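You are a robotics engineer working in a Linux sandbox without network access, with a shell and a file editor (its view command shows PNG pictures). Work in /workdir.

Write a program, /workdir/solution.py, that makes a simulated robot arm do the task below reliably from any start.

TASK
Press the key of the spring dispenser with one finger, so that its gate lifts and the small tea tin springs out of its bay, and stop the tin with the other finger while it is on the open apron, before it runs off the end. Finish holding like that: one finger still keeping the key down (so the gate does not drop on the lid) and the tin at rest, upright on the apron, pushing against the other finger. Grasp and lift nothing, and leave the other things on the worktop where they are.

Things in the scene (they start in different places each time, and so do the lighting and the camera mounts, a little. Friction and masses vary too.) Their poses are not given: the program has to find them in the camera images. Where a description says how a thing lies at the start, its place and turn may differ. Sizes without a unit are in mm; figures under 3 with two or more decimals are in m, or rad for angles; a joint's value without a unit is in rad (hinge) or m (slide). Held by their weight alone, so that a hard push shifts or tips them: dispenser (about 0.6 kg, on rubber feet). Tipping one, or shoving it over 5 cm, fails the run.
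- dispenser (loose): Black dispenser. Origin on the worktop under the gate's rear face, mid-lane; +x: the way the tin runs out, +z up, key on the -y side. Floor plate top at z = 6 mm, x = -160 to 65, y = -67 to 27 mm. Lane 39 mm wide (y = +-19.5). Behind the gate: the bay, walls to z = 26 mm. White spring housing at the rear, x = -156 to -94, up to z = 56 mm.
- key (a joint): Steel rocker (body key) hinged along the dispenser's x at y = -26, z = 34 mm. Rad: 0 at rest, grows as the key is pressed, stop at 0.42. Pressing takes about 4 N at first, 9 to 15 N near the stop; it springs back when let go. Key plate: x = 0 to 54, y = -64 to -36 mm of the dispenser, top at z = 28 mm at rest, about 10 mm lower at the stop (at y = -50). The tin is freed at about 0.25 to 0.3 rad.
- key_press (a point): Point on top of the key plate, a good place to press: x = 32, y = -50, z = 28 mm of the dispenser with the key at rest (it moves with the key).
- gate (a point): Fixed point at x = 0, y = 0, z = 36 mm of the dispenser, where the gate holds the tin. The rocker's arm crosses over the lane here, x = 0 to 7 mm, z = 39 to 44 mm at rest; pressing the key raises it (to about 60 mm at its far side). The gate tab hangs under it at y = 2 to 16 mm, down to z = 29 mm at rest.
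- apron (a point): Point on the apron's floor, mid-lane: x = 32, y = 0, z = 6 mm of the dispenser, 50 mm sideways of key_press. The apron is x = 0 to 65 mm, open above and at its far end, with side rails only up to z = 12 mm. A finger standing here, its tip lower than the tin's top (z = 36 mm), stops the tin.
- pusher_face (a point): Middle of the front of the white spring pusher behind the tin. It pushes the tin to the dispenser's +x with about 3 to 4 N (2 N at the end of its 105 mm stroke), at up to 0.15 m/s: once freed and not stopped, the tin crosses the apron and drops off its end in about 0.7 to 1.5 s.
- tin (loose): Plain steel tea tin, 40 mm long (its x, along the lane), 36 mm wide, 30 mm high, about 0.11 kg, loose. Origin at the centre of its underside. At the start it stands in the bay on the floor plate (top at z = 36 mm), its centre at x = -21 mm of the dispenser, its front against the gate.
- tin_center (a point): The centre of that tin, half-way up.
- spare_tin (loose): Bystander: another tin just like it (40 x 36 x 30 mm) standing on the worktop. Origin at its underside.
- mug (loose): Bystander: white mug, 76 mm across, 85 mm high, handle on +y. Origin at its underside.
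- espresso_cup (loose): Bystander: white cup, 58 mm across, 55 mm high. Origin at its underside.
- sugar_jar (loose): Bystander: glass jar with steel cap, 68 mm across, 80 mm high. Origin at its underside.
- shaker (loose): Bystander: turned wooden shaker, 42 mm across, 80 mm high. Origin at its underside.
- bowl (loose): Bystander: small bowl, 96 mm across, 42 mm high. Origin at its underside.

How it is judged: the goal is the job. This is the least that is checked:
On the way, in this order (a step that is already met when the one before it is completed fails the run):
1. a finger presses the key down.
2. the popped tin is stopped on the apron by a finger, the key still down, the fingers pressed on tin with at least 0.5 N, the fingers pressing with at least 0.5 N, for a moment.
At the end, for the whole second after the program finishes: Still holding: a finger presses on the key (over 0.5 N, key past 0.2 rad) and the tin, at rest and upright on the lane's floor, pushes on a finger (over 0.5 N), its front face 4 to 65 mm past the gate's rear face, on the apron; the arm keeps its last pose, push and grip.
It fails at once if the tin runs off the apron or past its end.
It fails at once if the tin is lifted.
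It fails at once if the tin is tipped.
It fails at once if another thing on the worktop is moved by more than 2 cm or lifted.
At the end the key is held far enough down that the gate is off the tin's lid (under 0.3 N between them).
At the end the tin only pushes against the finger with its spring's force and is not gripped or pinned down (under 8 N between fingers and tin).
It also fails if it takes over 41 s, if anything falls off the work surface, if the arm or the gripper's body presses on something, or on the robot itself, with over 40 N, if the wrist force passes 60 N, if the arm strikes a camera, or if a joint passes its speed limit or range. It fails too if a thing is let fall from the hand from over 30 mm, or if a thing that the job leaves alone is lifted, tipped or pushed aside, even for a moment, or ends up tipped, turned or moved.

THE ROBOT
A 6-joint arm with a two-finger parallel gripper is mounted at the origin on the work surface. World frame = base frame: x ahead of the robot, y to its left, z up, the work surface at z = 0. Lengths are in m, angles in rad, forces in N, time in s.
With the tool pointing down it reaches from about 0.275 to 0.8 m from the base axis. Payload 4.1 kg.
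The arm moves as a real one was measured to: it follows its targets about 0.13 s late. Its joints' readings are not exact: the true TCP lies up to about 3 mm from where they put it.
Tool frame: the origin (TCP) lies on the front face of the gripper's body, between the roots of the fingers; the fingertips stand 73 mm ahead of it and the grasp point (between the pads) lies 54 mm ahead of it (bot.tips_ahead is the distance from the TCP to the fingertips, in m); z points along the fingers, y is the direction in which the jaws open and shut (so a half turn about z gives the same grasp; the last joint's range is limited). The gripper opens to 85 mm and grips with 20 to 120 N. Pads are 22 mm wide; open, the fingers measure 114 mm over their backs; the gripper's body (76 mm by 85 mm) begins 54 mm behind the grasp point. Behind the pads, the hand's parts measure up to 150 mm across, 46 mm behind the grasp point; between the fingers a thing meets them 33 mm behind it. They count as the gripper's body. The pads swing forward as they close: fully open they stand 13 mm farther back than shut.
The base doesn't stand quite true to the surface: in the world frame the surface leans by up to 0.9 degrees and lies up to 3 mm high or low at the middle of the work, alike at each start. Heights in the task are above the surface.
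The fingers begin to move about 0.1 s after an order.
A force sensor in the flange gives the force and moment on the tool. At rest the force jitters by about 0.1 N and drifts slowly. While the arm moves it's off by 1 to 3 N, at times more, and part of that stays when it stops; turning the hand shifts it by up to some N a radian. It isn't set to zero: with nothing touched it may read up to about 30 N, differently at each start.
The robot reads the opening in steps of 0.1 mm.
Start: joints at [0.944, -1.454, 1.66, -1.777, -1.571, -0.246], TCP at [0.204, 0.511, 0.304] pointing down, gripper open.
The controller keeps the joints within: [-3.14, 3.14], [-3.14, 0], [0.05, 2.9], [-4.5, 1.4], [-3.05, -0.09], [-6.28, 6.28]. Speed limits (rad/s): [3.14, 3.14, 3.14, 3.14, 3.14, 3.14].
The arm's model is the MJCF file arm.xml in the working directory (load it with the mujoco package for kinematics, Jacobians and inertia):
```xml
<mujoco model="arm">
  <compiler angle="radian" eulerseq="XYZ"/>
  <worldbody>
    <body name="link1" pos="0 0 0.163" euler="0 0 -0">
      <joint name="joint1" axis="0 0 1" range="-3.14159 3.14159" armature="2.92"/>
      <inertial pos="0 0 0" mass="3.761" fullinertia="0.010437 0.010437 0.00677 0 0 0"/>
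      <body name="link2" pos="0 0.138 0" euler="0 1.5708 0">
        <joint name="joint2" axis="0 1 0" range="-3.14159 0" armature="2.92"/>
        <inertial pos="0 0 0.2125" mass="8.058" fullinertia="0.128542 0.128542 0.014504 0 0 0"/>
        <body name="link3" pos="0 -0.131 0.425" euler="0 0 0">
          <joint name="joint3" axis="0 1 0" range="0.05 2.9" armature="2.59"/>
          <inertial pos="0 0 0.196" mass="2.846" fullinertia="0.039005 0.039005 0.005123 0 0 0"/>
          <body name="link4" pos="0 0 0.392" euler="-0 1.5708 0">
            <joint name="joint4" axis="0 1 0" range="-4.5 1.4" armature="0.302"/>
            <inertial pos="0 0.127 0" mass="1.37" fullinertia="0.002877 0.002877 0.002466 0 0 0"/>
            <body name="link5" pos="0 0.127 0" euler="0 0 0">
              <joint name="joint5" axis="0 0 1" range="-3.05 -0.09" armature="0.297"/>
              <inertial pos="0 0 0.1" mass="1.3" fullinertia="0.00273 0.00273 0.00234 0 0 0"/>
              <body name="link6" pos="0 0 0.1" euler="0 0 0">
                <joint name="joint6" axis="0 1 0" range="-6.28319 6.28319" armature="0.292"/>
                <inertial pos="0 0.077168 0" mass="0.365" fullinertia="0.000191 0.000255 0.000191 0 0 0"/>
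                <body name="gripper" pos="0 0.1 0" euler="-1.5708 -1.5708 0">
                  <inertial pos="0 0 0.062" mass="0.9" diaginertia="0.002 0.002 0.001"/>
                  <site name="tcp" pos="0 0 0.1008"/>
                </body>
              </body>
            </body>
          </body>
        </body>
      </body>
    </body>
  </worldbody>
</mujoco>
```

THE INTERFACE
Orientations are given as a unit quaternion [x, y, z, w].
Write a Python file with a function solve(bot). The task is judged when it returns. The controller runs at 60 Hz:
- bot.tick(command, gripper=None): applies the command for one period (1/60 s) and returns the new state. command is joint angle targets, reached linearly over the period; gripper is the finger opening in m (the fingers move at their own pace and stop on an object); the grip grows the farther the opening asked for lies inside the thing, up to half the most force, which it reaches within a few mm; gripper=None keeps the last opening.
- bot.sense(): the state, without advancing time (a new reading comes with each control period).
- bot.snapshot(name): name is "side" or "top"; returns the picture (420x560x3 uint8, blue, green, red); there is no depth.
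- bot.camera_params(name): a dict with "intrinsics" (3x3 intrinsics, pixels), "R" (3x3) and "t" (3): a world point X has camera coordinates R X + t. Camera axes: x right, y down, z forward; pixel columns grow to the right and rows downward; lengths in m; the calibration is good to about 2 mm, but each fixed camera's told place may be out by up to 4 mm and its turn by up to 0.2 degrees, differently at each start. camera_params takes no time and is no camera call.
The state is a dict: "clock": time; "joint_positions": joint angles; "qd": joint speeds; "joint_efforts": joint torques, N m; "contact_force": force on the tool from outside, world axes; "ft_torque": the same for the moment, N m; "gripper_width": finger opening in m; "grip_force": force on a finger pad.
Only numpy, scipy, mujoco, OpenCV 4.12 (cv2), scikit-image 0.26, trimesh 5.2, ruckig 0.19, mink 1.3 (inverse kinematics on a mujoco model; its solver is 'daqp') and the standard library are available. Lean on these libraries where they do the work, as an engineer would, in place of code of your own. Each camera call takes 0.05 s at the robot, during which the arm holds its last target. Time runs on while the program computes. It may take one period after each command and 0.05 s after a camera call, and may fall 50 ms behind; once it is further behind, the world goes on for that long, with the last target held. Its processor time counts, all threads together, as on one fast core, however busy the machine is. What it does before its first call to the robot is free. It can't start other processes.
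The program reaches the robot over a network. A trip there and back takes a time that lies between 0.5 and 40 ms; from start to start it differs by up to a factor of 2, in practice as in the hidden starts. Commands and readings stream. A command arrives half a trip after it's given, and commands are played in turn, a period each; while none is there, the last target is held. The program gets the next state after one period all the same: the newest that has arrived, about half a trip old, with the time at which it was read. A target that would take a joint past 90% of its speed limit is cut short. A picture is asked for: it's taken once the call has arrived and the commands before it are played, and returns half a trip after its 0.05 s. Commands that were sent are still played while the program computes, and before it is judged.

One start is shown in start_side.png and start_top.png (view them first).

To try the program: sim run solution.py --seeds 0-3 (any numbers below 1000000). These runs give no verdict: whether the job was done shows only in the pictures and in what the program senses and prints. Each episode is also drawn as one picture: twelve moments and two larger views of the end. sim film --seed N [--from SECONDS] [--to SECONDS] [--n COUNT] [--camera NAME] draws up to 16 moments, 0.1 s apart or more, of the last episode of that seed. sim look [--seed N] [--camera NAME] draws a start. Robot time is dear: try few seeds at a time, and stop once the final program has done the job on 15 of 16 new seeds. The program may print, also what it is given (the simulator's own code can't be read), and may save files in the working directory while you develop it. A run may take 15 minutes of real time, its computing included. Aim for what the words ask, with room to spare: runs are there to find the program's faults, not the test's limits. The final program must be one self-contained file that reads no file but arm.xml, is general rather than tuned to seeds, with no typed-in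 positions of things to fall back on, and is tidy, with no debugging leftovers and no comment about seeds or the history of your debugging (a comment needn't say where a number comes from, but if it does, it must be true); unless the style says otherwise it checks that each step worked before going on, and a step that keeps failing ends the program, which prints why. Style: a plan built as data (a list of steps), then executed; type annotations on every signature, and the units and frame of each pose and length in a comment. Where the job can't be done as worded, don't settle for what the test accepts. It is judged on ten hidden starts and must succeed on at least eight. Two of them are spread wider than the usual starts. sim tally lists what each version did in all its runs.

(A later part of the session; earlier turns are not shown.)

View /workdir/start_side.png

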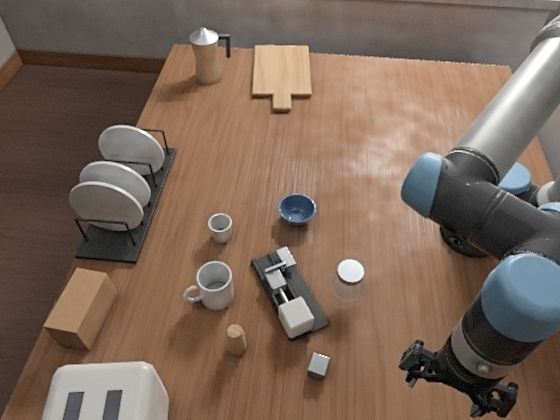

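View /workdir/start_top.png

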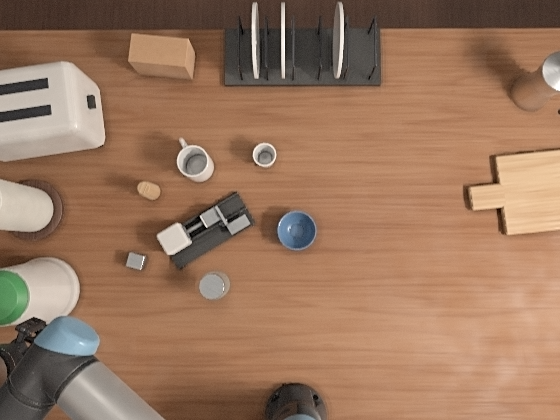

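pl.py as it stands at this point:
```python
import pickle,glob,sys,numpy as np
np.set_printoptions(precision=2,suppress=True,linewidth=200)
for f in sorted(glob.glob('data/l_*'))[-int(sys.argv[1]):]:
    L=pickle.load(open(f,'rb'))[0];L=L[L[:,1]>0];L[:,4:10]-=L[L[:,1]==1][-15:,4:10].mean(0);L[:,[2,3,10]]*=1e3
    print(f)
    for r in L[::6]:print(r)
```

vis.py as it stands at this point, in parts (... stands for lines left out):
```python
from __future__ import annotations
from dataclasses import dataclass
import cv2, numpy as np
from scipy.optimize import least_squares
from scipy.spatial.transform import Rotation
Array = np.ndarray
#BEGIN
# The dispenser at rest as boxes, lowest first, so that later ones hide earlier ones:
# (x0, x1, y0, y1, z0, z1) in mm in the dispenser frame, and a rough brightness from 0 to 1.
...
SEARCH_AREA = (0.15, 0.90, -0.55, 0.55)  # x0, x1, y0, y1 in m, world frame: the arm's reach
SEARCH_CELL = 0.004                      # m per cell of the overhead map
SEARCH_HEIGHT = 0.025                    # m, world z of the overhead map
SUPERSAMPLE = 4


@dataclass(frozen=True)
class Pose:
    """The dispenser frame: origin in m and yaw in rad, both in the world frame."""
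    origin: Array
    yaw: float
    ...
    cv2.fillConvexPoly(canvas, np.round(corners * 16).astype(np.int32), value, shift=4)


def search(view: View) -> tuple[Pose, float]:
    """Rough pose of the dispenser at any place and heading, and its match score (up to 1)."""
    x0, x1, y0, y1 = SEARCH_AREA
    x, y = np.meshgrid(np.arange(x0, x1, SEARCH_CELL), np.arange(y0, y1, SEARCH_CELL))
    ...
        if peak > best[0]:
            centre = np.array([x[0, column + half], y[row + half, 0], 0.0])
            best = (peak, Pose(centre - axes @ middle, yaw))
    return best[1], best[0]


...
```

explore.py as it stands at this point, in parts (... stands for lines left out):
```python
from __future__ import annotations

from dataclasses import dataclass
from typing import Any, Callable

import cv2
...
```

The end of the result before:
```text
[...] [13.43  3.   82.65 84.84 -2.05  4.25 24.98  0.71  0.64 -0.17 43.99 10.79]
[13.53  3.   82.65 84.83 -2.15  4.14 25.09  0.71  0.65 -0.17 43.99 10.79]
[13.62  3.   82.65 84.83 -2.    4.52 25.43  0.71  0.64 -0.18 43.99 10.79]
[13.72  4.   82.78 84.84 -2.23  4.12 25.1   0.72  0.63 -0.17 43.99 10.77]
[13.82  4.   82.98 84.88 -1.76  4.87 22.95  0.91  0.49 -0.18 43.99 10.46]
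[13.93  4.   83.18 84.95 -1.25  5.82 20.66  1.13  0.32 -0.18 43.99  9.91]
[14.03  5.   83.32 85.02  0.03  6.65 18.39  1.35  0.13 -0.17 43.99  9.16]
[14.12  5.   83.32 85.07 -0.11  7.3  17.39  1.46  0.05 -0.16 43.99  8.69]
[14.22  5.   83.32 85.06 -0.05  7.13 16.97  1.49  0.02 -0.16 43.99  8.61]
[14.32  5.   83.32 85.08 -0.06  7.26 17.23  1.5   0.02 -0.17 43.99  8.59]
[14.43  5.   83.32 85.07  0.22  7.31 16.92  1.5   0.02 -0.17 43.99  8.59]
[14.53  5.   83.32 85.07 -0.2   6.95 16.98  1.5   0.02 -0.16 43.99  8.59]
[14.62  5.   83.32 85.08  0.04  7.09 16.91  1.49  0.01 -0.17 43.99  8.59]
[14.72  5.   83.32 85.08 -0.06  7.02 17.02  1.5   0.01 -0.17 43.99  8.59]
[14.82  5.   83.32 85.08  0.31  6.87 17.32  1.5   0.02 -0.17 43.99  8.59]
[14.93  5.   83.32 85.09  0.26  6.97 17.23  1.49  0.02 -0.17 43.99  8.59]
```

View /workdir/pics/film_14_0.png

View /workdir/pics/film_14_1.png

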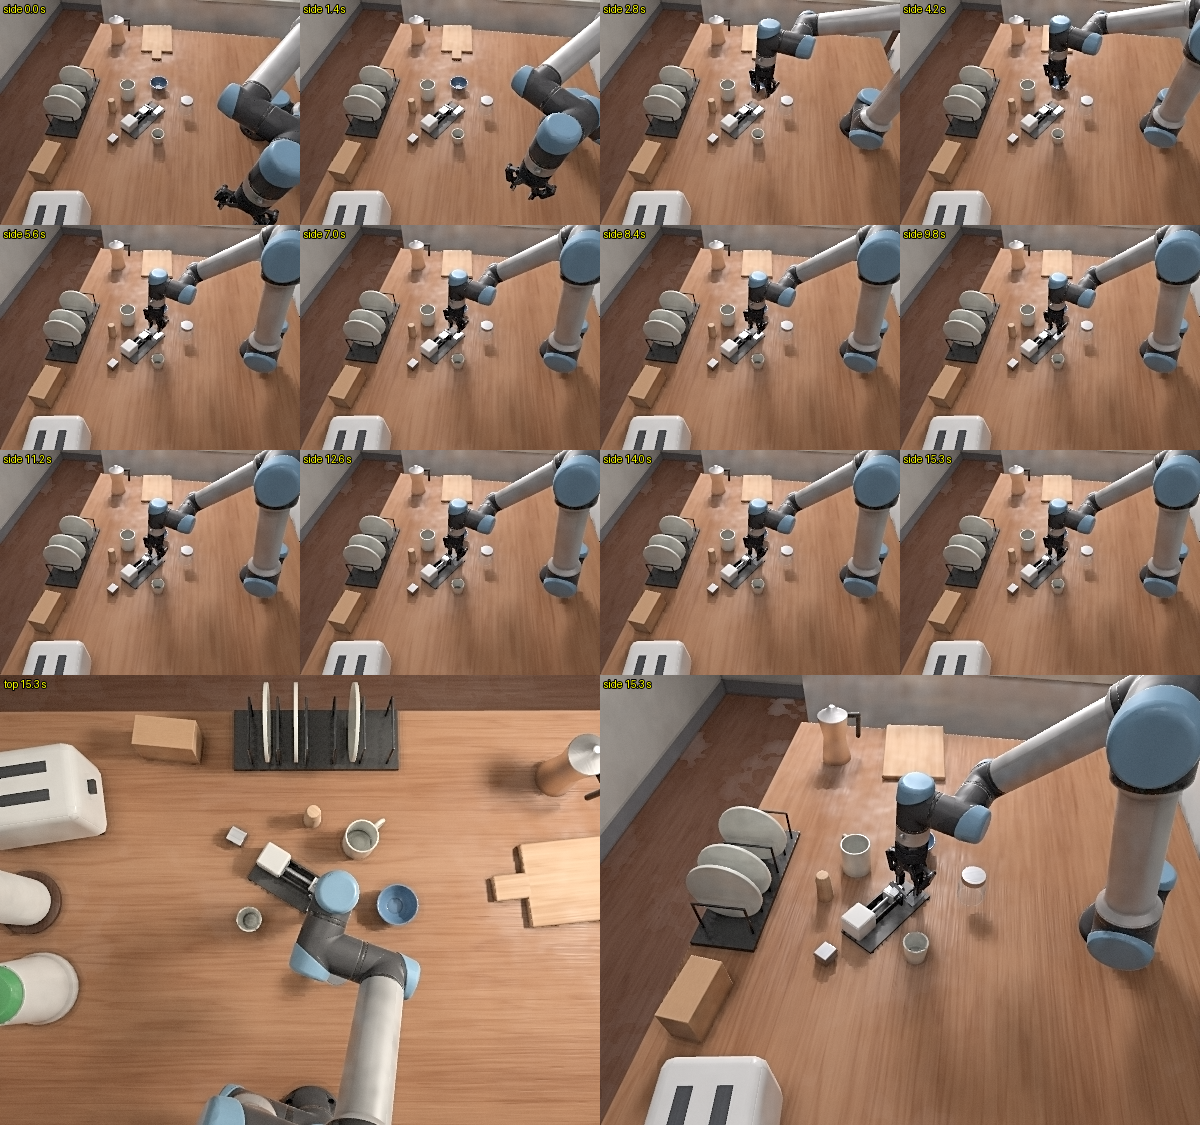

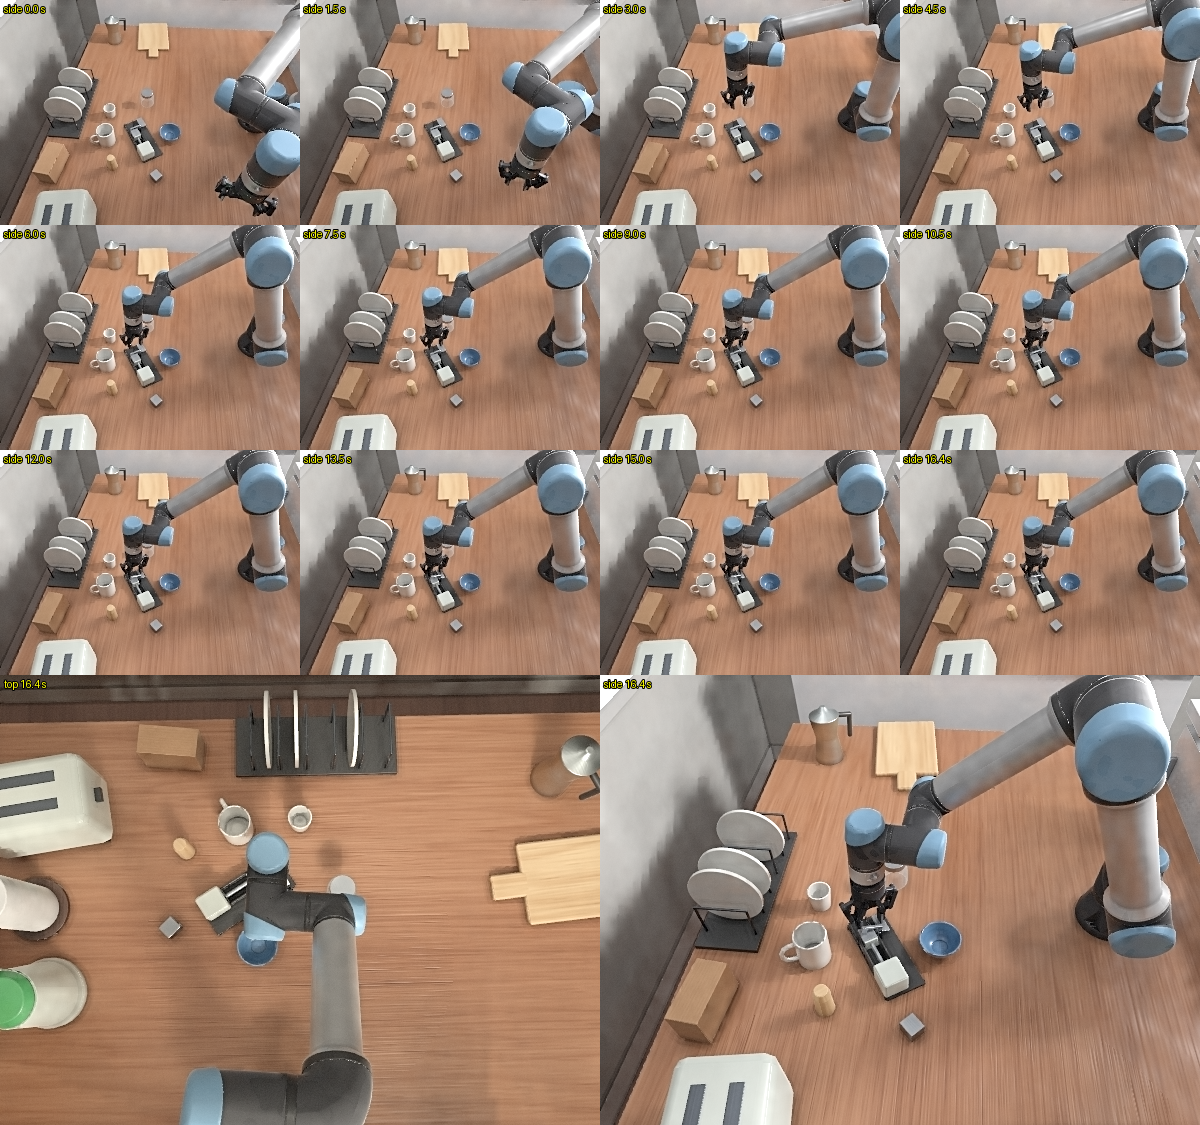

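```bash
cd /workdir; cat > doc.txt <<'E'
"""Press the dispenser's key with one finger and stop the popped tin with the other.

The hand points down with its jaws across the lane, open just so far that one finger is over the
key and the other over the apron. Lowering it sets that finger in the tin's way before the key is
far enough down to free the tin. The wrist sensor tells what each finger feels.

Units are m, rad, N and s unless a comment says otherwise. Frames:
  world      the robot's base frame, z up.
  dispenser  on the worktop under the gate's rear face, mid-lane; +x the way the tin runs out,
             the key on the -y side, z up.
"""
E
cat > mid.txt <<'E'


class StepFailed(Exception):
    """A step did not have the effect it should have; the message says why."""


# ---------------------------------------------------------------------------------------- vision

E
cat > tail.txt <<'E'


def triangulate(fits: list[tuple[View, Pose]]) -> Pose:
    """Merge poses that were fitted at world z = 0 into one, solving for the worktop's height."""
    rows, values = [np.array([[0, 0, CAMERA_ERROR / WORKTOP_ERROR]])], [np.zeros(1)]
    for view, pose in fits:
        sight = pose.origin - view.eye
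        rows.append(np.column_stack([np.eye(2), -sight[:2] / sight[2]]))
        values.append(pose.origin[:2])
    origin = np.linalg.lstsq(np.vstack(rows), np.concatenate(values), rcond=None)[0]
    return Pose(origin, float(circmean([pose.yaw for _, pose in fits])))


def find_dispenser(views: list[View]) -> Pose:
    """The dispenser's pose from the first view that shows it and the others that agree."""
    for lead in views:
        pose, quality = fit(lead, search(lead))
        if quality < MIN_FIT_QUALITY:
            continue
        fits = [(lead, pose)]
        for view in views:
            if view is not lead:
                other, quality = fit(view, pose)
                apart = np.linalg.norm(other.origin - pose.origin)
                if quality >= MIN_FIT_QUALITY and apart < MAX_DISAGREEMENT:
                    fits.append((view, other))
        return triangulate(fits)
    raise StepFailed("nothing in the pictures matches the dispenser")


# ----------------------------------------------------------------------------------------- robot

PERIOD = 1 / 60       # s
OPENING = 0.043       # m between the pads: one finger over the key, the other mid-lane
PAD_SETBACK = 0.002   # m that the fingertips stand farther back at this opening than shut
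FINGER_GAP = 0.047    # m between the places where the key and the tin touch the fingers


class Robot:
    """The arm, commanded by the point midway between its fingertips, and the dispenser's pose."""

    def __init__(self, bot: Any) -> None:
        self.bot = bot
        self.kinematics = mink.Configuration(mujoco.MjModel.from_xml_path("arm.xml"))
        self.task = mink.FrameTask("tcp", "site", position_cost=1.0, orientation_cost=0.3)
        self.tcp_to_tips = np.array([0, 0, bot.tips_ahead - PAD_SETBACK])  # m, tool frame
        self.state = bot.sense()
        self.joints = np.array(self.state["joint_positions"])  # rad, as last commanded
        self.tips, self.turn = self.forward(self.joints)       # m, world frame, as last commanded
        self.wrenches = deque([self.raw_wrench()], maxlen=15)  # the latest readings
        self.bias = self.raw_wrench()
        self.dispenser = Pose(np.zeros(3), 0.0)                # set by the Locate step
        self.key_top = 0.0  # m, world z of the fingertips on the key at rest; set by TouchKey

    def forward(self, joints: Array) -> tuple[Array, Rotation]:
        """The fingertips' place in m and the tool's orientation, world frame."""
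        self.kinematics.update(joints)
        tcp = self.kinematics.get_transform_frame_to_world("tcp", "site")
        return tcp.apply(self.tcp_to_tips), Rotation.from_matrix(tcp.rotation().as_matrix())

    def inverse(self, tips: Array, turn: Rotation) -> Array:
        """Joints, near the last command, that put the fingertips at `tips` (m, world frame)."""
        self.kinematics.update(self.joints)
        self.task.set_target(mink.SE3.from_rotation_and_translation(
            mink.SO3.from_matrix(turn.as_matrix()), tips - turn.apply(self.tcp_to_tips)))
        for _ in range(20):
            if np.linalg.norm(self.task.compute_error(self.kinematics)) < 1e-6:
                return self.kinematics.q.copy()
            velocity = mink.solve_ik(self.kinematics, [self.task], 1.0, "daqp", damping=1e-8)
            self.kinematics.integrate_inplace(velocity, 1.0)
        raise StepFailed(f"the arm cannot reach {tips.round(3)} m")

    def command(self, tips: Array, turn: Rotation) -> None:
        """Send the fingertips to `tips` (m, world frame) for one period."""
        self.joints = self.inverse(tips, turn)
        self.tips, self.turn = tips, turn
        self.state = self.bot.tick(self.joints, OPENING)
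        self.wrenches.append(self.raw_wrench())

    def glide(self, velocity: tuple[float, float, float]) -> None:
        """Move at `velocity` (m/s, dispenser axes) for one period."""
        self.command(self.tips + self.dispenser.axes @ velocity * PERIOD, self.turn)

    def wait(self, seconds: float) -> None:
        for _ in range(round(seconds / PERIOD)):
            self.command(self.tips, self.turn)

    def look(self, camera: str) -> View:
        params = self.bot.camera_params(camera)
        return View(self.bot.snapshot(camera),
                    *(np.array(params[name]) for name in ("intrinsics", "R", "t")))

    def measured_tips(self) -> Array:
        """The fingertips' place by the joints' readings, in m, world frame."""
        return self.forward(np.array(self.state["joint_positions"]))[0]

    def key_travel(self) -> float:
        """How far the fingertips are below the key's top at rest, in m."""
        return float(self.key_top - self.measured_tips()[2])

    def raw_wrench(self) -> Array:
        """Rows: force in N and moment in N m, world axes."""
        return np.array([self.state["contact_force"], self.state["ft_torque"]])

    def tare(self) -> None:
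        """Stand still, touching nothing, and take the wrist's reading as zero."""
        self.wait(0.3)
        self.bias = np.mean(self.wrenches, axis=0)

    def wrench(self, samples: int = 3) -> Array:
        """Rows: force in N and moment in N m on the tool, dispenser axes, over the last samples."""
        return (np.mean(list(self.wrenches)[-samples:], axis=0) - self.bias) @ self.dispenser.axes

    def tin_push(self, samples: int = 6) -> float:
        """Force in N along the lane on the apron finger alone.

        The moment about the vertical through the key finger leaves out whatever acts on that one.
        """
        force, moment = self.wrench(samples)
        return float((force[0] * OPENING / 2 - moment[2]) / FINGER_GAP)


# ----------------------------------------------------------------------------------------- steps

KEY_HINGE = (-0.026, 0.034)  # y, z in m, dispenser frame
KEY_SPOT = (-0.049, 0.028)   # y, z in m, dispenser frame: where the pad's edge meets the key
KEY_STOP = 0.42              # rad
MIN_TIN_PUSH = 1.0           # N


class Step(Protocol):
    name: str

    def run(self, robot: Robot) -> str:
        """Act and check the effect; return what was measured, or raise StepFailed."""


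@dataclass(frozen=True)
class Locate:
    """Find the dispenser in the cameras' pictures."""
    name: str
    cameras: tuple[str, ...]

    def run(self, robot: Robot) -> str:
        pose = robot.dispenser = find_dispenser([robot.look(name) for name in self.cameras])
        return f"origin {pose.origin.round(4)} m, yaw {pose.yaw:.3f} rad"


@dataclass(frozen=True)
class Move:
    """Go straight to a place, pointing down, jaws across the lane; go back if anything is hit."""
    name: str
    tips: tuple[float, float, float]  # m, dispenser frame
    speed: float                      # m/s
    max_force: float                  # N
    turn_speed: float = 1.0           # rad/s
    tolerance: float = 0.002          # m

    def run(self, robot: Robot) -> str:
        start, start_turn = robot.tips, robot.turn
        goal = robot.dispenser.to_world(self.tips)
        grasps = [Rotation.from_euler("xz", (np.pi, robot.dispenser.yaw + half_turn))
                  for half_turn in (0, np.pi)]
        swing = min(((grasp * start_turn.inv()).as_rotvec() for grasp in grasps),
                    key=np.linalg.norm)

        def go(share: float) -> None:
            robot.command(start + share * (goal - start),
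                          Rotation.from_rotvec(share * swing) * start_turn)

        shares = self.profile(max(np.linalg.norm(goal - start) / self.speed,
                                  np.linalg.norm(swing) / self.turn_speed, 0.1))
        robot.tare()
        for index, share in enumerate(shares):
            go(share)
            force = np.linalg.norm(robot.wrench()[0])
            if force > self.max_force:
                for earlier in shares[index::-1]:
                    go(earlier)
                raise StepFailed(f"hit something with {force:.0f} N")
        robot.wait(0.4)
        miss = np.linalg.norm(robot.measured_tips() - goal)
        if miss > self.tolerance:
            raise StepFailed(f"stopped {miss * 1000:.1f} mm from the goal")
        if abs(robot.state["gripper_width"] - OPENING) > self.tolerance:
            raise StepFailed(f"the opening is {robot.state['gripper_width'] * 1000:.1f} mm")
        return f"within {miss * 1000:.1f} mm"

    @staticmethod
    def profile(cruise_time: float) -> list[float]:
        """Share of the way at each period, for a way that takes `cruise_time` s at full speed."""
        request, trajectory = ruckig.InputParameter(1), ruckig.Trajectory(1)
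        request.current_position, request.target_position = [0.0], [1.0]
        request.max_velocity = [1 / cruise_time]
        request.max_acceleration = [2 / cruise_time]
        request.max_jerk = [8 / cruise_time]
        ruckig.Ruckig(1).calculate(request, trajectory)
        times = np.arange(0, trajectory.duration + PERIOD, PERIOD)
        return [trajectory.at_time(min(time, trajectory.duration))[0][0] for time in times]


@dataclass(frozen=True)
class TouchKey:
    """Sink until a finger meets the key; rise again if nothing is met near the key's height."""
    name: str
    speed: float      # m/s
    force: float      # N, less than it takes to move the key
    tolerance: float  # m, about the key's height as seen

    def run(self, robot: Robot) -> str:
        expected = robot.dispenser.origin[2] + KEY_SPOT[1]  # m, world z
        start = robot.tips[2]                               # m, world z
        robot.tare()
        while robot.wrench()[0, 2] < self.force and robot.tips[2] > expected - self.tolerance:
            robot.glide((0, 0, -self.speed))
        robot.key_top = robot.measured_tips()[2]
        robot.wait(0.3)
        touching = robot.wrench(6)[0, 2] >= self.force
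        offset = robot.key_top - expected
        if touching and offset < self.tolerance:
            return f"{offset * 1000:+.1f} mm from the height seen"
        while robot.tips[2] < start:
            robot.glide((0, 0, 2 * self.speed))
        robot.wait(0.3)
        raise StepFailed(f"met something {offset * 1000:.0f} mm above the key" if touching
                         else "felt no key")


@dataclass(frozen=True)
class Press:
    """Base of the steps that push the key down along its arc, yielding to sideways drag."""
    name: str
    speed: float       # m/s, downward
    max_travel: float  # m below the key's top at rest
    max_force: float   # N
    give: float = 0.0007  # m/s sideways per N

    def advance(self, robot: Robot) -> None:
        """Press on for one period."""
        force, travel = robot.wrench()[0], robot.key_travel()
        if travel > self.max_travel or np.linalg.norm(force) > self.max_force:
            robot.wait(0.3)
            raise StepFailed(f"not there after {travel * 1000:.1f} mm, with "
                             f"{np.linalg.norm(force):.0f} N on the hand")
        radius = np.hypot(*np.subtract(KEY_SPOT, KEY_HINGE))
        drop = min(KEY_HINGE[1] - KEY_SPOT[1] + travel, 0.7 * radius)  # m below the hinge
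        slope = drop / np.sqrt(radius ** 2 - drop ** 2)
        robot.glide((0, self.speed * slope + self.give * force[1], -self.speed))


@dataclass(frozen=True)
class PressUntilTin(Press):
    """Press until the freed tin runs into the apron finger."""

    def run(self, robot: Robot) -> str:
        while robot.tin_push() < 1.5 * MIN_TIN_PUSH:
            self.advance(robot)
        robot.wait(0.5)
        push = robot.tin_push()
        if push < MIN_TIN_PUSH:
            raise StepFailed("the tin does not rest against the finger")
        return f"tin pushes with {push:.1f} N at {robot.key_travel() * 1000:.1f} mm"


@dataclass(frozen=True)
class PressToStop(Press):
    """Press on until the force climbs steeply, at the key's stop, then shed that excess force."""
    stop_rise: float = 3.0    # N gained ...
    stop_window: float = 0.3  # ... within this many s

    def run(self, robot: Robot) -> str:
        recent = deque([robot.wrench()[0, 2]], maxlen=round(self.stop_window / PERIOD))
        while recent[-1] - recent[0] < self.stop_rise:
            self.advance(robot)
            recent.append(robot.wrench()[0, 2])
        robot.wait(0.3)
        peak, travel = robot.wrench(6)[0, 2], robot.key_travel()
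        if peak < recent[0] + self.stop_rise:
            raise StepFailed("the key gave way again")
        highest = robot.tips[2] + 0.001  # m, world z
        while robot.wrench()[0, 2] > recent[0] + self.stop_rise / 2 and robot.tips[2] < highest:
            robot.glide((0, 0, self.speed / 3))
        return f"stop at {travel * 1000:.1f} mm, {peak:.1f} N"


@dataclass(frozen=True)
class Hold:
    """Stand still and confirm that the key stays down and the tin keeps pushing, unsqueezed."""
    name: str
    seconds: float
    min_travel: float     # m below the key's top at rest
    min_key_force: float  # N
    max_tin_push: float   # N

    def run(self, robot: Robot) -> str:
        robot.wait(0.3)
        report = ""
        for _ in range(round(self.seconds / 0.25)):
            robot.wait(0.25)
            force, push, travel = robot.wrench(15)[0], robot.tin_push(15), robot.key_travel()
            report = (f"key {travel * 1000:.1f} mm down under {force[2]:.1f} N "
                      f"({force[1]:+.1f} N sideways), tin pushes with {push:.1f} N")
            if (travel < self.min_travel or force[2] < self.min_key_force
                    or not MIN_TIN_PUSH < push < self.max_tin_push):
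                raise StepFailed(report)
        return report


# ------------------------------------------------------------------------------------------ plan

HAND_X = 0.035                      # m, dispenser frame: clear of the rocker, well on the apron
HAND_Y = KEY_SPOT[0] + OPENING / 2  # m, dispenser frame
ATTEMPTS = 3

PLAN: list[Step] = [
    Locate("find the dispenser", cameras=("top", "side")),
    Move("go above it", tips=(HAND_X, HAND_Y, 0.23), speed=0.25, max_force=20.0),
    Move("lower the hand", tips=(HAND_X, HAND_Y, KEY_SPOT[1] + 0.016), speed=0.12, max_force=10.0),
    TouchKey("touch the key", speed=0.007, force=2.0, tolerance=0.012),
    PressUntilTin("free and stop the tin", speed=0.003, max_travel=0.014, max_force=30.0),
    PressToStop("lift the gate fully", speed=0.002, max_travel=0.015, max_force=32.0),
    Hold("hold", seconds=1.0, min_travel=0.004, min_key_force=5.0, max_tin_push=6.0),
]


def execute(step: Step, robot: Robot) -> bool:
    """Run a step until it works, a few times at most; say whether it did."""
    for attempt in range(1, ATTEMPTS + 1):
        try:
            print(f"{step.name}: {step.run(robot)}")
            return True
        except StepFailed as reason:
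            print(f"{step.name}: attempt {attempt} failed: {reason}")
    return False


def solve(bot: Any) -> None:
    robot = Robot(bot)
    for step in PLAN:
        if not execute(step, robot):
            print(f"giving up: '{step.name}' failed {ATTEMPTS} times")
            return
    print("done: holding the key down with the tin stopped on the apron")
E
python - <<'E'
v=open('vis.py').read().split('#BEGIN\n')[1].split('#END')[0].rstrip()+'\n'
v=v.replace("SUPERSAMPLE = 4\n","""SUPERSAMPLE = 4
MIN_FIT_QUALITY = 0.7                    # share of the picture's variance the model must explain
MAX_DISAGREEMENT = 0.025                 # m between two cameras' results
CAMERA_ERROR = 0.003                     # m, expected error of one camera's result
WORKTOP_ERROR = 0.004                    # m, expected offset of the worktop from world z = 0
""")
v=v.replace("def search(view: View) -> tuple[Pose, float]:","def search(view: View) -> Pose:").replace("any place and heading, and its match score (up to 1).","any place and heading, at world z = 0.").replace("return best[1], best[0]","return best[1]")
h=open('head.txt').read().replace("from dataclasses","from collections import deque\nfrom dataclasses").replace("Any, Callable","Any, Protocol").replace("import Rotation\n","import Rotation\nfrom scipy.stats import circmean\n")
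open('solution.py','w').write(open('doc.txt').read()+h+open('mid.txt').read()+v+open('tail.txt').read().replace("KEY_STOP = 0.42              # rad\n",""))
E
cat > wrap.txt <<'E'

_solve=solve
def solve(bot):
    import pickle,time
    L=[];c=Robot.command
    def cmd(s,a,b):
        c(s,a,b);L.append([s.state['clock'],*(s.tips@s.dispenser.axes*1e3),s.key_travel()*1e3,*s.wrench(1)[0],s.tin_push(),s.state['grip_force']])
    Robot.command=cmd
    before={n:(bot.snapshot(n),bot.camera_params(n)) for n in('top','side')}
    _solve(bot)
    pickle.dump((np.array(L),before,bot.snapshot('side'),bot.snapshot('top')),open(f"data/m_{time.time_ns()}.pkl","wb"))
E
cat solution.py wrap.txt > logged.py; sim run logged.py --seeds 1-3
cat > pl.py <<'E'
import pickle,glob,sys,numpy as np,cv2
np.set_printoptions(precision=2,suppress=True,linewidth=200)
from solution import *
rows=[]
for f in sorted(glob.glob('data/m_*'))[-int(sys.argv[1]):]:
    L,b,s,t=pickle.load(open(f,'rb'));i=np.flatnonzero(L[:,-1]>0.5)[0];L=L[i-10:];L[:,1:4]-=L[0,1:4]
    print(f)
    if len(sys.argv)>2:
      for r in L[::8]:print(r)
    V={n:View(b[n][0],*[np.array(b[n][1][k]) for k in('intrinsics','R','t')]) for n in b}
    P=find_dispenser(list(V.values()));u,v=V['side'].project(P.to_world([-.03,-.02,.04])).astype(int)
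    rows.append(np.vstack([cv2.resize(im[v-55:v+55,u-55:u+55],None,fx=6,fy=6,interpolation=cv2.INTER_CUBIC) for im in (b['side'][0],s)]))
cv2.imwrite('z.png',np.hstack(rows))
E
python pl.py 3 v
```

View /workdir/z.png

```text
seed 1: ran (19.15 s, 0.39 s of it while the program computed)
  peaks (forces smoothed over 0.04 s; joint_speed as a share of its limit): {'wrist_N': 22.05, 'joint_speed': 0.3}
  printed:
    find the dispenser: origin [0.5653 0.1323 0.0008] m, yaw 5.276 rad
    go above it: within 0.0 mm
    lower the hand: within 0.0 mm
    touch the key: -4.8 mm from the height seen
    free and stop the tin: tin pushes with 2.8 N at 5.8 mm
    lift the gate fully: stop at 9.3 mm, 20.9 N
    hold: key 9.1 mm down under 15.3 N (-1.6 N sideways), tin pushes with 3.2 N
    done: holding the key down with the tin stopped on the apron
seed 2: ran (18.01 s, 0.42 s of it while the program computed)
  peaks (forces smoothed over 0.04 s; joint_speed as a share of its limit): {'wrist_N': 26.9, 'joint_speed': 0.18}
  printed:
    find the dispenser: origin [ 0.5692  0.0496 -0.0032] m, yaw 4.244 rad
    go above it: within 0.0 mm
    lower the hand: within 0.0 mm
    touch the key: -0.2 mm from the height seen
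    free and stop the tin: tin pushes with 3.5 N at 4.8 mm
    lift the gate fully: stop at 7.5 mm, 25.9 N
    hold: key 7.4 mm down under 20.0 N (-0.9 N sideways), tin pushes with 3.3 N
    done: holding the key down with the tin stopped on the apron
seed 3: ran (18.97 s, 0.33 s of it while the program computed)
  peaks (forces smoothed over 0.04 s; joint_speed as a share of its limit): {'wrist_N': 21.49, 'joint_speed': 0.24}
  printed:
    find the dispenser: origin [ 0.5857 -0.0049 -0.0016] m, yaw 4.835 rad
    go above it: within 0.0 mm
    lower the hand: within 0.0 mm
    touch the key: -1.7 mm from the height seen
    free and stop the tin: tin pushes with 2.6 N at 6.0 mm
    lift the gate fully: stop at 9.2 mm, 21.0 N
    hold: key 9.1 mm down under 16.0 N (-1.1 N sideways), tin pushes with 3.3 N
    done: holding the key down with the tin stopped on the apron
seed 1 drawn, picture: /workdir/pics/film_17_1.png
seed 2 drawn, picture: /workdir/pics/film_17_2.png
seed 3 drawn, picture: /workdir/pics/film_17_3.png
3 run
data/m_1799218506615461848.pkl
[ 10.07   0.     0.     0.   -25.83   0.36   0.31   0.04  -0.03   0.  ]
[ 10.2    0.     0.    -0.93 -24.88   0.3    0.32  -0.01   0.11   0.  ]
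[10.33  0.    0.   -1.4   0.34  0.62 -0.64  4.62  0.1   2.48]
[10.47  0.    0.   -1.4   0.66  0.97 -0.53  5.16 -0.06  2.73]
[10.6   0.    0.02 -1.5   0.71  0.96 -0.78  5.38  0.04  2.75]
[10.73 -0.    0.08 -1.9   0.84  0.68 -0.71  5.44 -0.05  2.87]
[10.87 -0.    0.17 -2.3   1.16  1.1  -0.43  5.72  0.14  3.11]
[11.   -0.    0.26 -2.7   1.52  0.94 -0.18  6.37  0.11  3.35]
[11.13 -0.    0.38 -3.1   1.88  1.17 -0.03  6.83  0.07  3.58]
[11.27 -0.    0.49 -3.5   2.25  1.27  0.03  7.47  0.01  3.81]
[11.4  -0.    0.61 -3.9   2.6   1.18  0.02  8.06  0.13  4.05]
[11.53 -0.    0.76 -4.3   2.97  1.43 -0.16  8.31  0.23  4.29]
[11.67 -0.    0.9  -4.7   3.34  1.5  -0.25  8.95  0.13  4.52]
[11.8  -0.    1.06 -5.1   3.69  1.28 -0.67  9.6   0.01  4.75]
[11.93 -0.    1.24 -5.5   4.07  1.07  0.32  9.84  0.01  4.82]
[12.07 -0.    1.49 -5.9   4.46  1.55  0.36 10.03  0.02  4.99]
[12.2  -0.    1.55 -6.    4.7   3.05 -2.28 13.66  3.2   6.89]
[12.33 -0.    1.55 -6.    4.8   3.03 -2.14 13.63  3.41  6.96]
[12.47 -0.    1.55 -6.    4.79  3.4  -2.28 13.92  3.51  6.98]
[12.6  -0.    1.55 -6.    4.8   3.41 -2.43 13.81  3.52  6.98]
[12.73 -0.    1.47 -6.27  4.85  3.3  -2.1  13.87  3.43  7.02]
[12.87 -0.    1.44 -6.53  5.    2.87 -1.78 15.    3.5   7.19]
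[13.   -0.    1.45 -6.8   5.19  3.23 -0.75 15.21  3.71  7.43]
[13.13 -0.    1.52 -7.07  5.39  3.16 -1.01 15.68  3.65  7.67]
[13.27 -0.    1.58 -7.33  5.59  3.27 -0.96 16.38  3.89  7.96]
[13.4  -0.    1.64 -7.6   5.82  3.82 -0.64 17.54  4.14  8.25]
[13.53 -0.    1.71 -7.87  6.02  3.63 -0.93 17.58  4.25  8.46]
[13.67 -0.    1.81 -8.13  6.26  3.73 -0.24 18.16  4.21  8.64]
[13.8  -0.    1.93 -8.4   6.47  3.87 -0.33 18.43  4.09  8.82]
[13.93 -0.    2.07 -8.67  6.71  3.78  0.07 18.78  3.9   9.  ]
[14.07 -0.    2.23 -8.93  6.94  3.73 -0.08 19.51  3.84  9.17]
[14.2  -0.    2.38 -9.2   7.18  3.95 -0.33 20.01  3.76  9.35]
[14.33 -0.    2.52 -9.47  7.4   3.62 -1.65 22.55  3.5  10.66]
[14.47 -0.    2.52 -9.5   7.52  4.42 -3.35 25.48  3.95 12.31]
[14.6  -0.    2.52 -9.5   7.53  4.64 -3.33 25.76  4.   12.52]
[14.73 -0.    2.52 -9.44  7.52  4.74 -3.76 25.98  3.96 12.5 ]
[14.87 -0.    2.52 -9.36  7.51  4.43 -2.86 24.76  3.88 12.15]
[15.   -0.    2.52 -9.27  7.46  3.85 -2.45 23.48  3.73 11.7 ]
[15.13 -0.    2.52 -9.18  7.43  4.07 -1.85 22.28  3.55 11.26]
[15.27 -0.    2.52 -9.09  7.4   3.69 -1.29 20.89  3.49 10.83]
[15.4  -0.    2.52 -9.08  7.37  3.4  -1.1  20.22  3.41 10.54]
[15.53 -0.    2.52 -9.08  7.38  3.57 -1.04 20.05  3.4  10.49]
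[15.67 -0.    2.52 -9.08  7.36  3.05 -0.68 20.09  3.28 10.48]
[15.8  -0.    2.52 -9.08  7.37  3.28 -0.79 20.05  3.41 10.48]
[15.93 -0.    2.52 -9.08  7.38  3.31 -1.04 20.11  3.22 10.48]
[16.07 -0.    2.52 -9.08  7.37  3.39 -1.01 20.04  3.33 10.48]
[16.2  -0.    2.52 -9.08  7.37  3.25 -1.17 20.11  3.46 10.48]
[16.33 -0.    2.52 -9.08  7.38  3.24 -1.11 20.08  3.34 10.48]
[16.47 -0.    2.52 -9.08  7.37  3.65 -0.96 19.88  3.4  10.48]
data/m_1799218507214155774.pkl
[ 10.47   0.     0.     0.   -26.09   0.02  -0.45  -0.17   0.08   0.  ]
[ 10.61   0.     0.    -0.93 -25.16  -0.07   0.21   0.07  -0.21   0.  ]
[10.74  0.    0.   -1.4   0.34 -0.89 -0.27  3.86  0.08  1.99]
[10.88  0.    0.   -1.4   0.68 -0.74 -0.4   4.36  0.02  2.19]
[11.01 -0.    0.02 -1.5   0.72 -1.24 -0.19  4.52 -0.03  2.2 ]
[11.14  0.    0.09 -1.9   0.85 -0.91 -0.14  4.37 -0.02  2.28]
[11.28  0.    0.18 -2.3   1.2  -1.26 -0.47  4.99 -0.08  2.45]
[11.41  0.    0.28 -2.7   1.57 -1.69 -0.13  5.31 -0.07  2.6 ]
[11.54  0.    0.38 -3.1   1.93 -1.43 -0.47  5.6  -0.11  2.75]
[11.68 -0.    0.49 -3.5   2.32 -1.45 -0.55  5.74 -0.2   2.9 ]
[11.81 -0.    0.6  -3.9   2.7  -1.93 -0.59  5.66 -0.15  3.05]
[11.94  0.    0.74 -4.3   3.08 -2.05 -0.54  6.42 -0.06  3.19]
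[12.07 -0.    0.88 -4.7   3.46 -1.53 -0.24  6.5  -0.1   3.33]
[12.21  0.    1.03 -5.1   3.82 -2.18 -0.56  7.25 -0.08  3.48]
[12.34  0.    1.2  -5.5   4.21 -1.55 -0.51  7.2  -0.09  3.62]
[12.47  0.    1.36 -5.9   4.6  -1.72 -0.62  7.53  0.11  3.76]
[12.61  0.    1.52 -6.3   4.97 -2.06  0.63  6.27 -0.24  3.06]
[12.74  0.    1.79 -6.7   5.38 -1.94 -0.2   7.68 -0.14  3.72]
[12.88  0.    1.97 -7.1   5.67 -1.65 -2.19 10.96  1.91  5.53]
[13.01  0.    1.97 -7.1   5.92 -1.57 -1.93 10.87  2.83  5.57]
[13.14  0.    1.97 -7.1   5.97 -1.8  -2.26 10.75  2.83  5.58]
[13.28  0.    1.97 -7.1   5.98 -1.37 -2.87 11.05  2.77  5.57]
[13.41  0.    1.96 -7.17  5.98 -1.37 -2.35 10.82  2.66  5.57]
[13.54  0.    1.91 -7.43  6.05 -1.8  -2.04 10.85  2.8   5.64]
[13.68  0.    1.91 -7.7   6.24 -1.62 -1.24 11.5   2.86  5.8 ]
[13.81  0.    1.95 -7.97  6.44 -1.57 -1.38 12.25  2.89  5.96]
[13.94  0.    2.02 -8.23  6.65 -1.99 -0.96 12.49  2.96  6.1 ]
[14.07  0.    2.12 -8.5   6.89 -2.35 -1.01 12.87  2.84  6.23]
[14.21  0.    2.23 -8.77  7.12 -2.18 -0.64 13.2   2.81  6.39]
[14.34  0.    2.37 -9.03  7.37 -2.59 -0.23 13.3   2.81  6.52]
[14.47  0.    2.51 -9.3   7.61 -2.05 -0.4  13.79  2.88  6.65]
[14.61  0.    2.66 -9.57  7.88 -2.57 -0.44 14.13  2.75  6.78]
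[14.74  0.    2.78 -9.83  8.12 -2.77 -0.99 14.34  2.79  6.9 ]
[ 14.88   0.     2.9  -10.1    8.36  -2.54  -0.82  14.62   2.88   7.03]
[ 15.01   0.     3.03 -10.37   8.58  -2.29  -0.95  14.82   2.82   7.17]
[ 15.14   0.     3.16 -10.63   8.82  -2.71  -0.66  15.49   2.92   7.31]
[ 15.28   0.     3.31 -10.9    9.05  -2.9   -1.43  17.07   2.86   8.1 ]
[ 15.41   0.     3.35 -11.03   9.21  -3.22  -2.96  20.14   2.89   9.74]
[ 15.54   0.     3.35 -11.03   9.24  -3.31  -3.36  21.1    2.91  10.16]
[ 15.68   0.     3.35 -11.01   9.26  -3.54  -3.51  20.95   3.    10.24]
[ 15.81   0.     3.35 -10.92   9.24  -3.31  -3.28  20.4    2.96  10.12]
[ 15.94   0.     3.35 -10.83   9.19  -3.15  -2.59  18.93   3.16   9.91]
[ 16.07   0.     3.35 -10.74   9.17  -3.15  -2.    17.7    3.33   9.69]
[ 16.21   0.     3.35 -10.66   9.15  -2.63  -1.5   16.87   3.4    9.4 ]
[ 16.34   0.     3.35 -10.63   9.12  -2.7   -1.34  15.91   3.34   9.09]
[ 16.48   0.     3.35 -10.63   9.12  -2.77  -1.13  16.51   3.31   9.03]
[ 16.61   0.     3.35 -10.63   9.12  -2.86  -0.93  15.91   3.31   9.03]
[ 16.74   0.     3.35 -10.63   9.11  -2.48  -1.02  16.13   3.35   9.03]
[ 16.88   0.     3.35 -10.63   9.13  -2.51  -1.04  15.74   3.25   9.03]
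[ 17.01   0.     3.35 -10.63   9.13  -2.55  -1.27  16.43   3.24   9.03]
[ 17.14   0.     3.35 -10.63   9.11  -2.94  -1.22  15.64   3.33   9.03]
[ 17.27   0.     3.35 -10.63   9.11  -2.45  -1.15  15.74   3.25   9.03]
[ 17.41   0.     3.35 -10.63   9.12  -2.55  -1.09  16.17   3.23   9.03]
[ 17.54   0.     3.35 -10.63   9.12  -2.59  -1.07  16.11   3.27   9.03]
data/m_1799218507417996126.pkl
[ 10.56   0.     0.     0.   -25.28  -0.04  -0.04  -0.3    0.09   0.  ]
[ 10.69   0.     0.    -0.93 -24.33   0.05  -0.16  -0.11   0.05   0.  ]
[10.82  0.    0.   -1.4   0.37 -1.48 -0.64  3.73  0.    1.95]
[10.96  0.    0.   -1.4   0.67 -1.41  0.2   4.4   0.1   2.15]
[11.09  0.    0.02 -1.5   0.73 -1.06 -0.36  4.2   0.12  2.17]
[11.22  0.    0.12 -1.9   0.87 -1.26 -0.49  4.42  0.13  2.25]
[11.36  0.    0.22 -2.3   1.21 -1.6  -0.11  5.04  0.13  2.42]
[11.49  0.    0.34 -2.7   1.59 -1.63 -0.27  4.88  0.1   2.56]
[11.62  0.    0.44 -3.1   1.97 -1.74 -0.45  5.07  0.08  2.7 ]
[11.76 -0.    0.55 -3.5   2.35 -1.8  -0.15  5.61  0.12  2.85]
[11.89 -0.    0.67 -3.9   2.71 -1.77 -0.25  5.93  0.02  2.99]
[12.03 -0.    0.78 -4.3   3.1  -1.59 -0.36  6.05 -0.01  3.14]
[12.16  0.    0.92 -4.7   3.47 -2.04 -0.17  6.61  0.07  3.29]
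[12.29  0.    1.06 -5.1   3.86 -2.12 -0.21  7.18 -0.08  3.43]
[12.43  0.    1.21 -5.5   4.23 -2.21 -0.59  7.44  0.01  3.58]
[12.56  0.    1.35 -5.9   4.62 -2.24 -0.24  7.64 -0.18  3.72]
[12.69  0.    1.52 -6.3   4.98 -2.72  0.35  7.53 -0.22  3.16]
[12.82  0.    1.77 -6.7   5.4  -2.94 -0.    7.91 -0.35  3.65]
[12.96  0.    1.85 -6.85  5.61 -2.42 -1.89 11.    2.96  5.51]
[13.09  0.    1.85 -6.85  5.73 -2.55 -1.81 10.84  2.67  5.52]
[13.22  0.    1.85 -6.85  5.75 -2.48 -2.2  10.72  2.84  5.53]
[13.36  0.    1.85 -6.85  5.75 -2.39 -2.15 11.09  2.81  5.52]
[13.49 -0.    1.81 -7.08  5.79 -2.55 -1.92 10.99  2.81  5.55]
[13.62  0.    1.8  -7.35  5.93 -2.36 -0.95 11.54  2.94  5.68]
[13.76  0.    1.84 -7.62  6.14 -2.77 -1.09 11.97  3.04  5.83]
[13.89  0.    1.93 -7.88  6.38 -2.72 -0.53 11.69  3.    5.96]
[14.03  0.    2.05 -8.15  6.59 -2.59 -0.49 12.12  3.    6.09]
[14.16  0.    2.17 -8.42  6.87 -3.28 -0.43 12.96  2.83  6.22]
[14.29  0.    2.29 -8.68  7.11 -3.57 -0.1  13.25  2.89  6.34]
[14.43  0.    2.42 -8.95  7.33 -3.08 -0.35 12.88  2.74  6.47]
[14.56  0.    2.56 -9.22  7.59 -3.66 -0.4  13.31  2.62  6.59]
[14.69  0.    2.7  -9.48  7.83 -3.25 -0.62 13.37  2.72  6.71]
[14.82  0.    2.85 -9.75  8.09 -3.19 -0.71 14.2   2.89  6.83]
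[ 14.96   0.     3.   -10.02   8.34  -3.64  -0.5   14.03   2.84   6.96]
[ 15.09   0.     3.15 -10.28   8.58  -3.49  -0.74  14.94   2.78   7.09]
[ 15.22   0.     3.3  -10.55   8.82  -3.74  -0.67  15.     2.84   7.22]
[ 15.36   0.     3.45 -10.82   9.05  -3.94  -1.05  15.91   2.79   7.75]
[ 15.49   0.     3.52 -11.02   9.23  -4.69  -2.68  19.19   2.91   9.56]
[ 15.62   0.     3.52 -11.02   9.32  -5.08  -3.48  20.54   2.84  10.37]
[ 15.76   0.     3.52 -11.02   9.29  -5.38  -3.84  20.87   2.76  10.41]
[ 15.89   0.     3.52 -10.93   9.29  -5.34  -3.75  20.23   2.76  10.34]
[ 16.02   0.     3.52 -10.84   9.26  -5.07  -3.24  19.54   2.91  10.16]
[ 16.16   0.     3.52 -10.75   9.22  -4.59  -2.66  17.96   3.16   9.97]
[ 16.29   0.     3.52 -10.66   9.19  -4.37  -2.18  17.29   3.22   9.68]
[ 16.43   0.     3.52 -10.57   9.17  -3.81  -1.92  15.89   3.26   9.32]
[ 16.56   0.     3.52 -10.57   9.14  -3.87  -1.64  14.9    3.15   9.07]
[ 16.69   0.     3.52 -10.57   9.13  -3.7   -1.6   15.58   3.29   9.04]
[ 16.82   0.     3.52 -10.57   9.12  -3.75  -1.88  15.31   3.33   9.04]
[ 16.96   0.     3.52 -10.57   9.13  -3.61  -1.54  15.15   3.25   9.04]
[ 17.09   0.     3.52 -10.57   9.13  -3.77  -1.79  15.24   3.27   9.04]
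[ 17.23   0.     3.52 -10.57   9.14  -3.99  -1.83  15.15   3.27   9.04]
[ 17.36   0.     3.52 -10.57   9.14  -3.74  -1.43  15.68   3.25   9.04]
[ 17.49   0.     3.52 -10.57   9.14  -3.67  -1.38  15.34   3.21   9.04]
[ 17.62   0.     3.52 -10.57   9.12  -4.07  -1.71  15.43   3.26   9.04]
```

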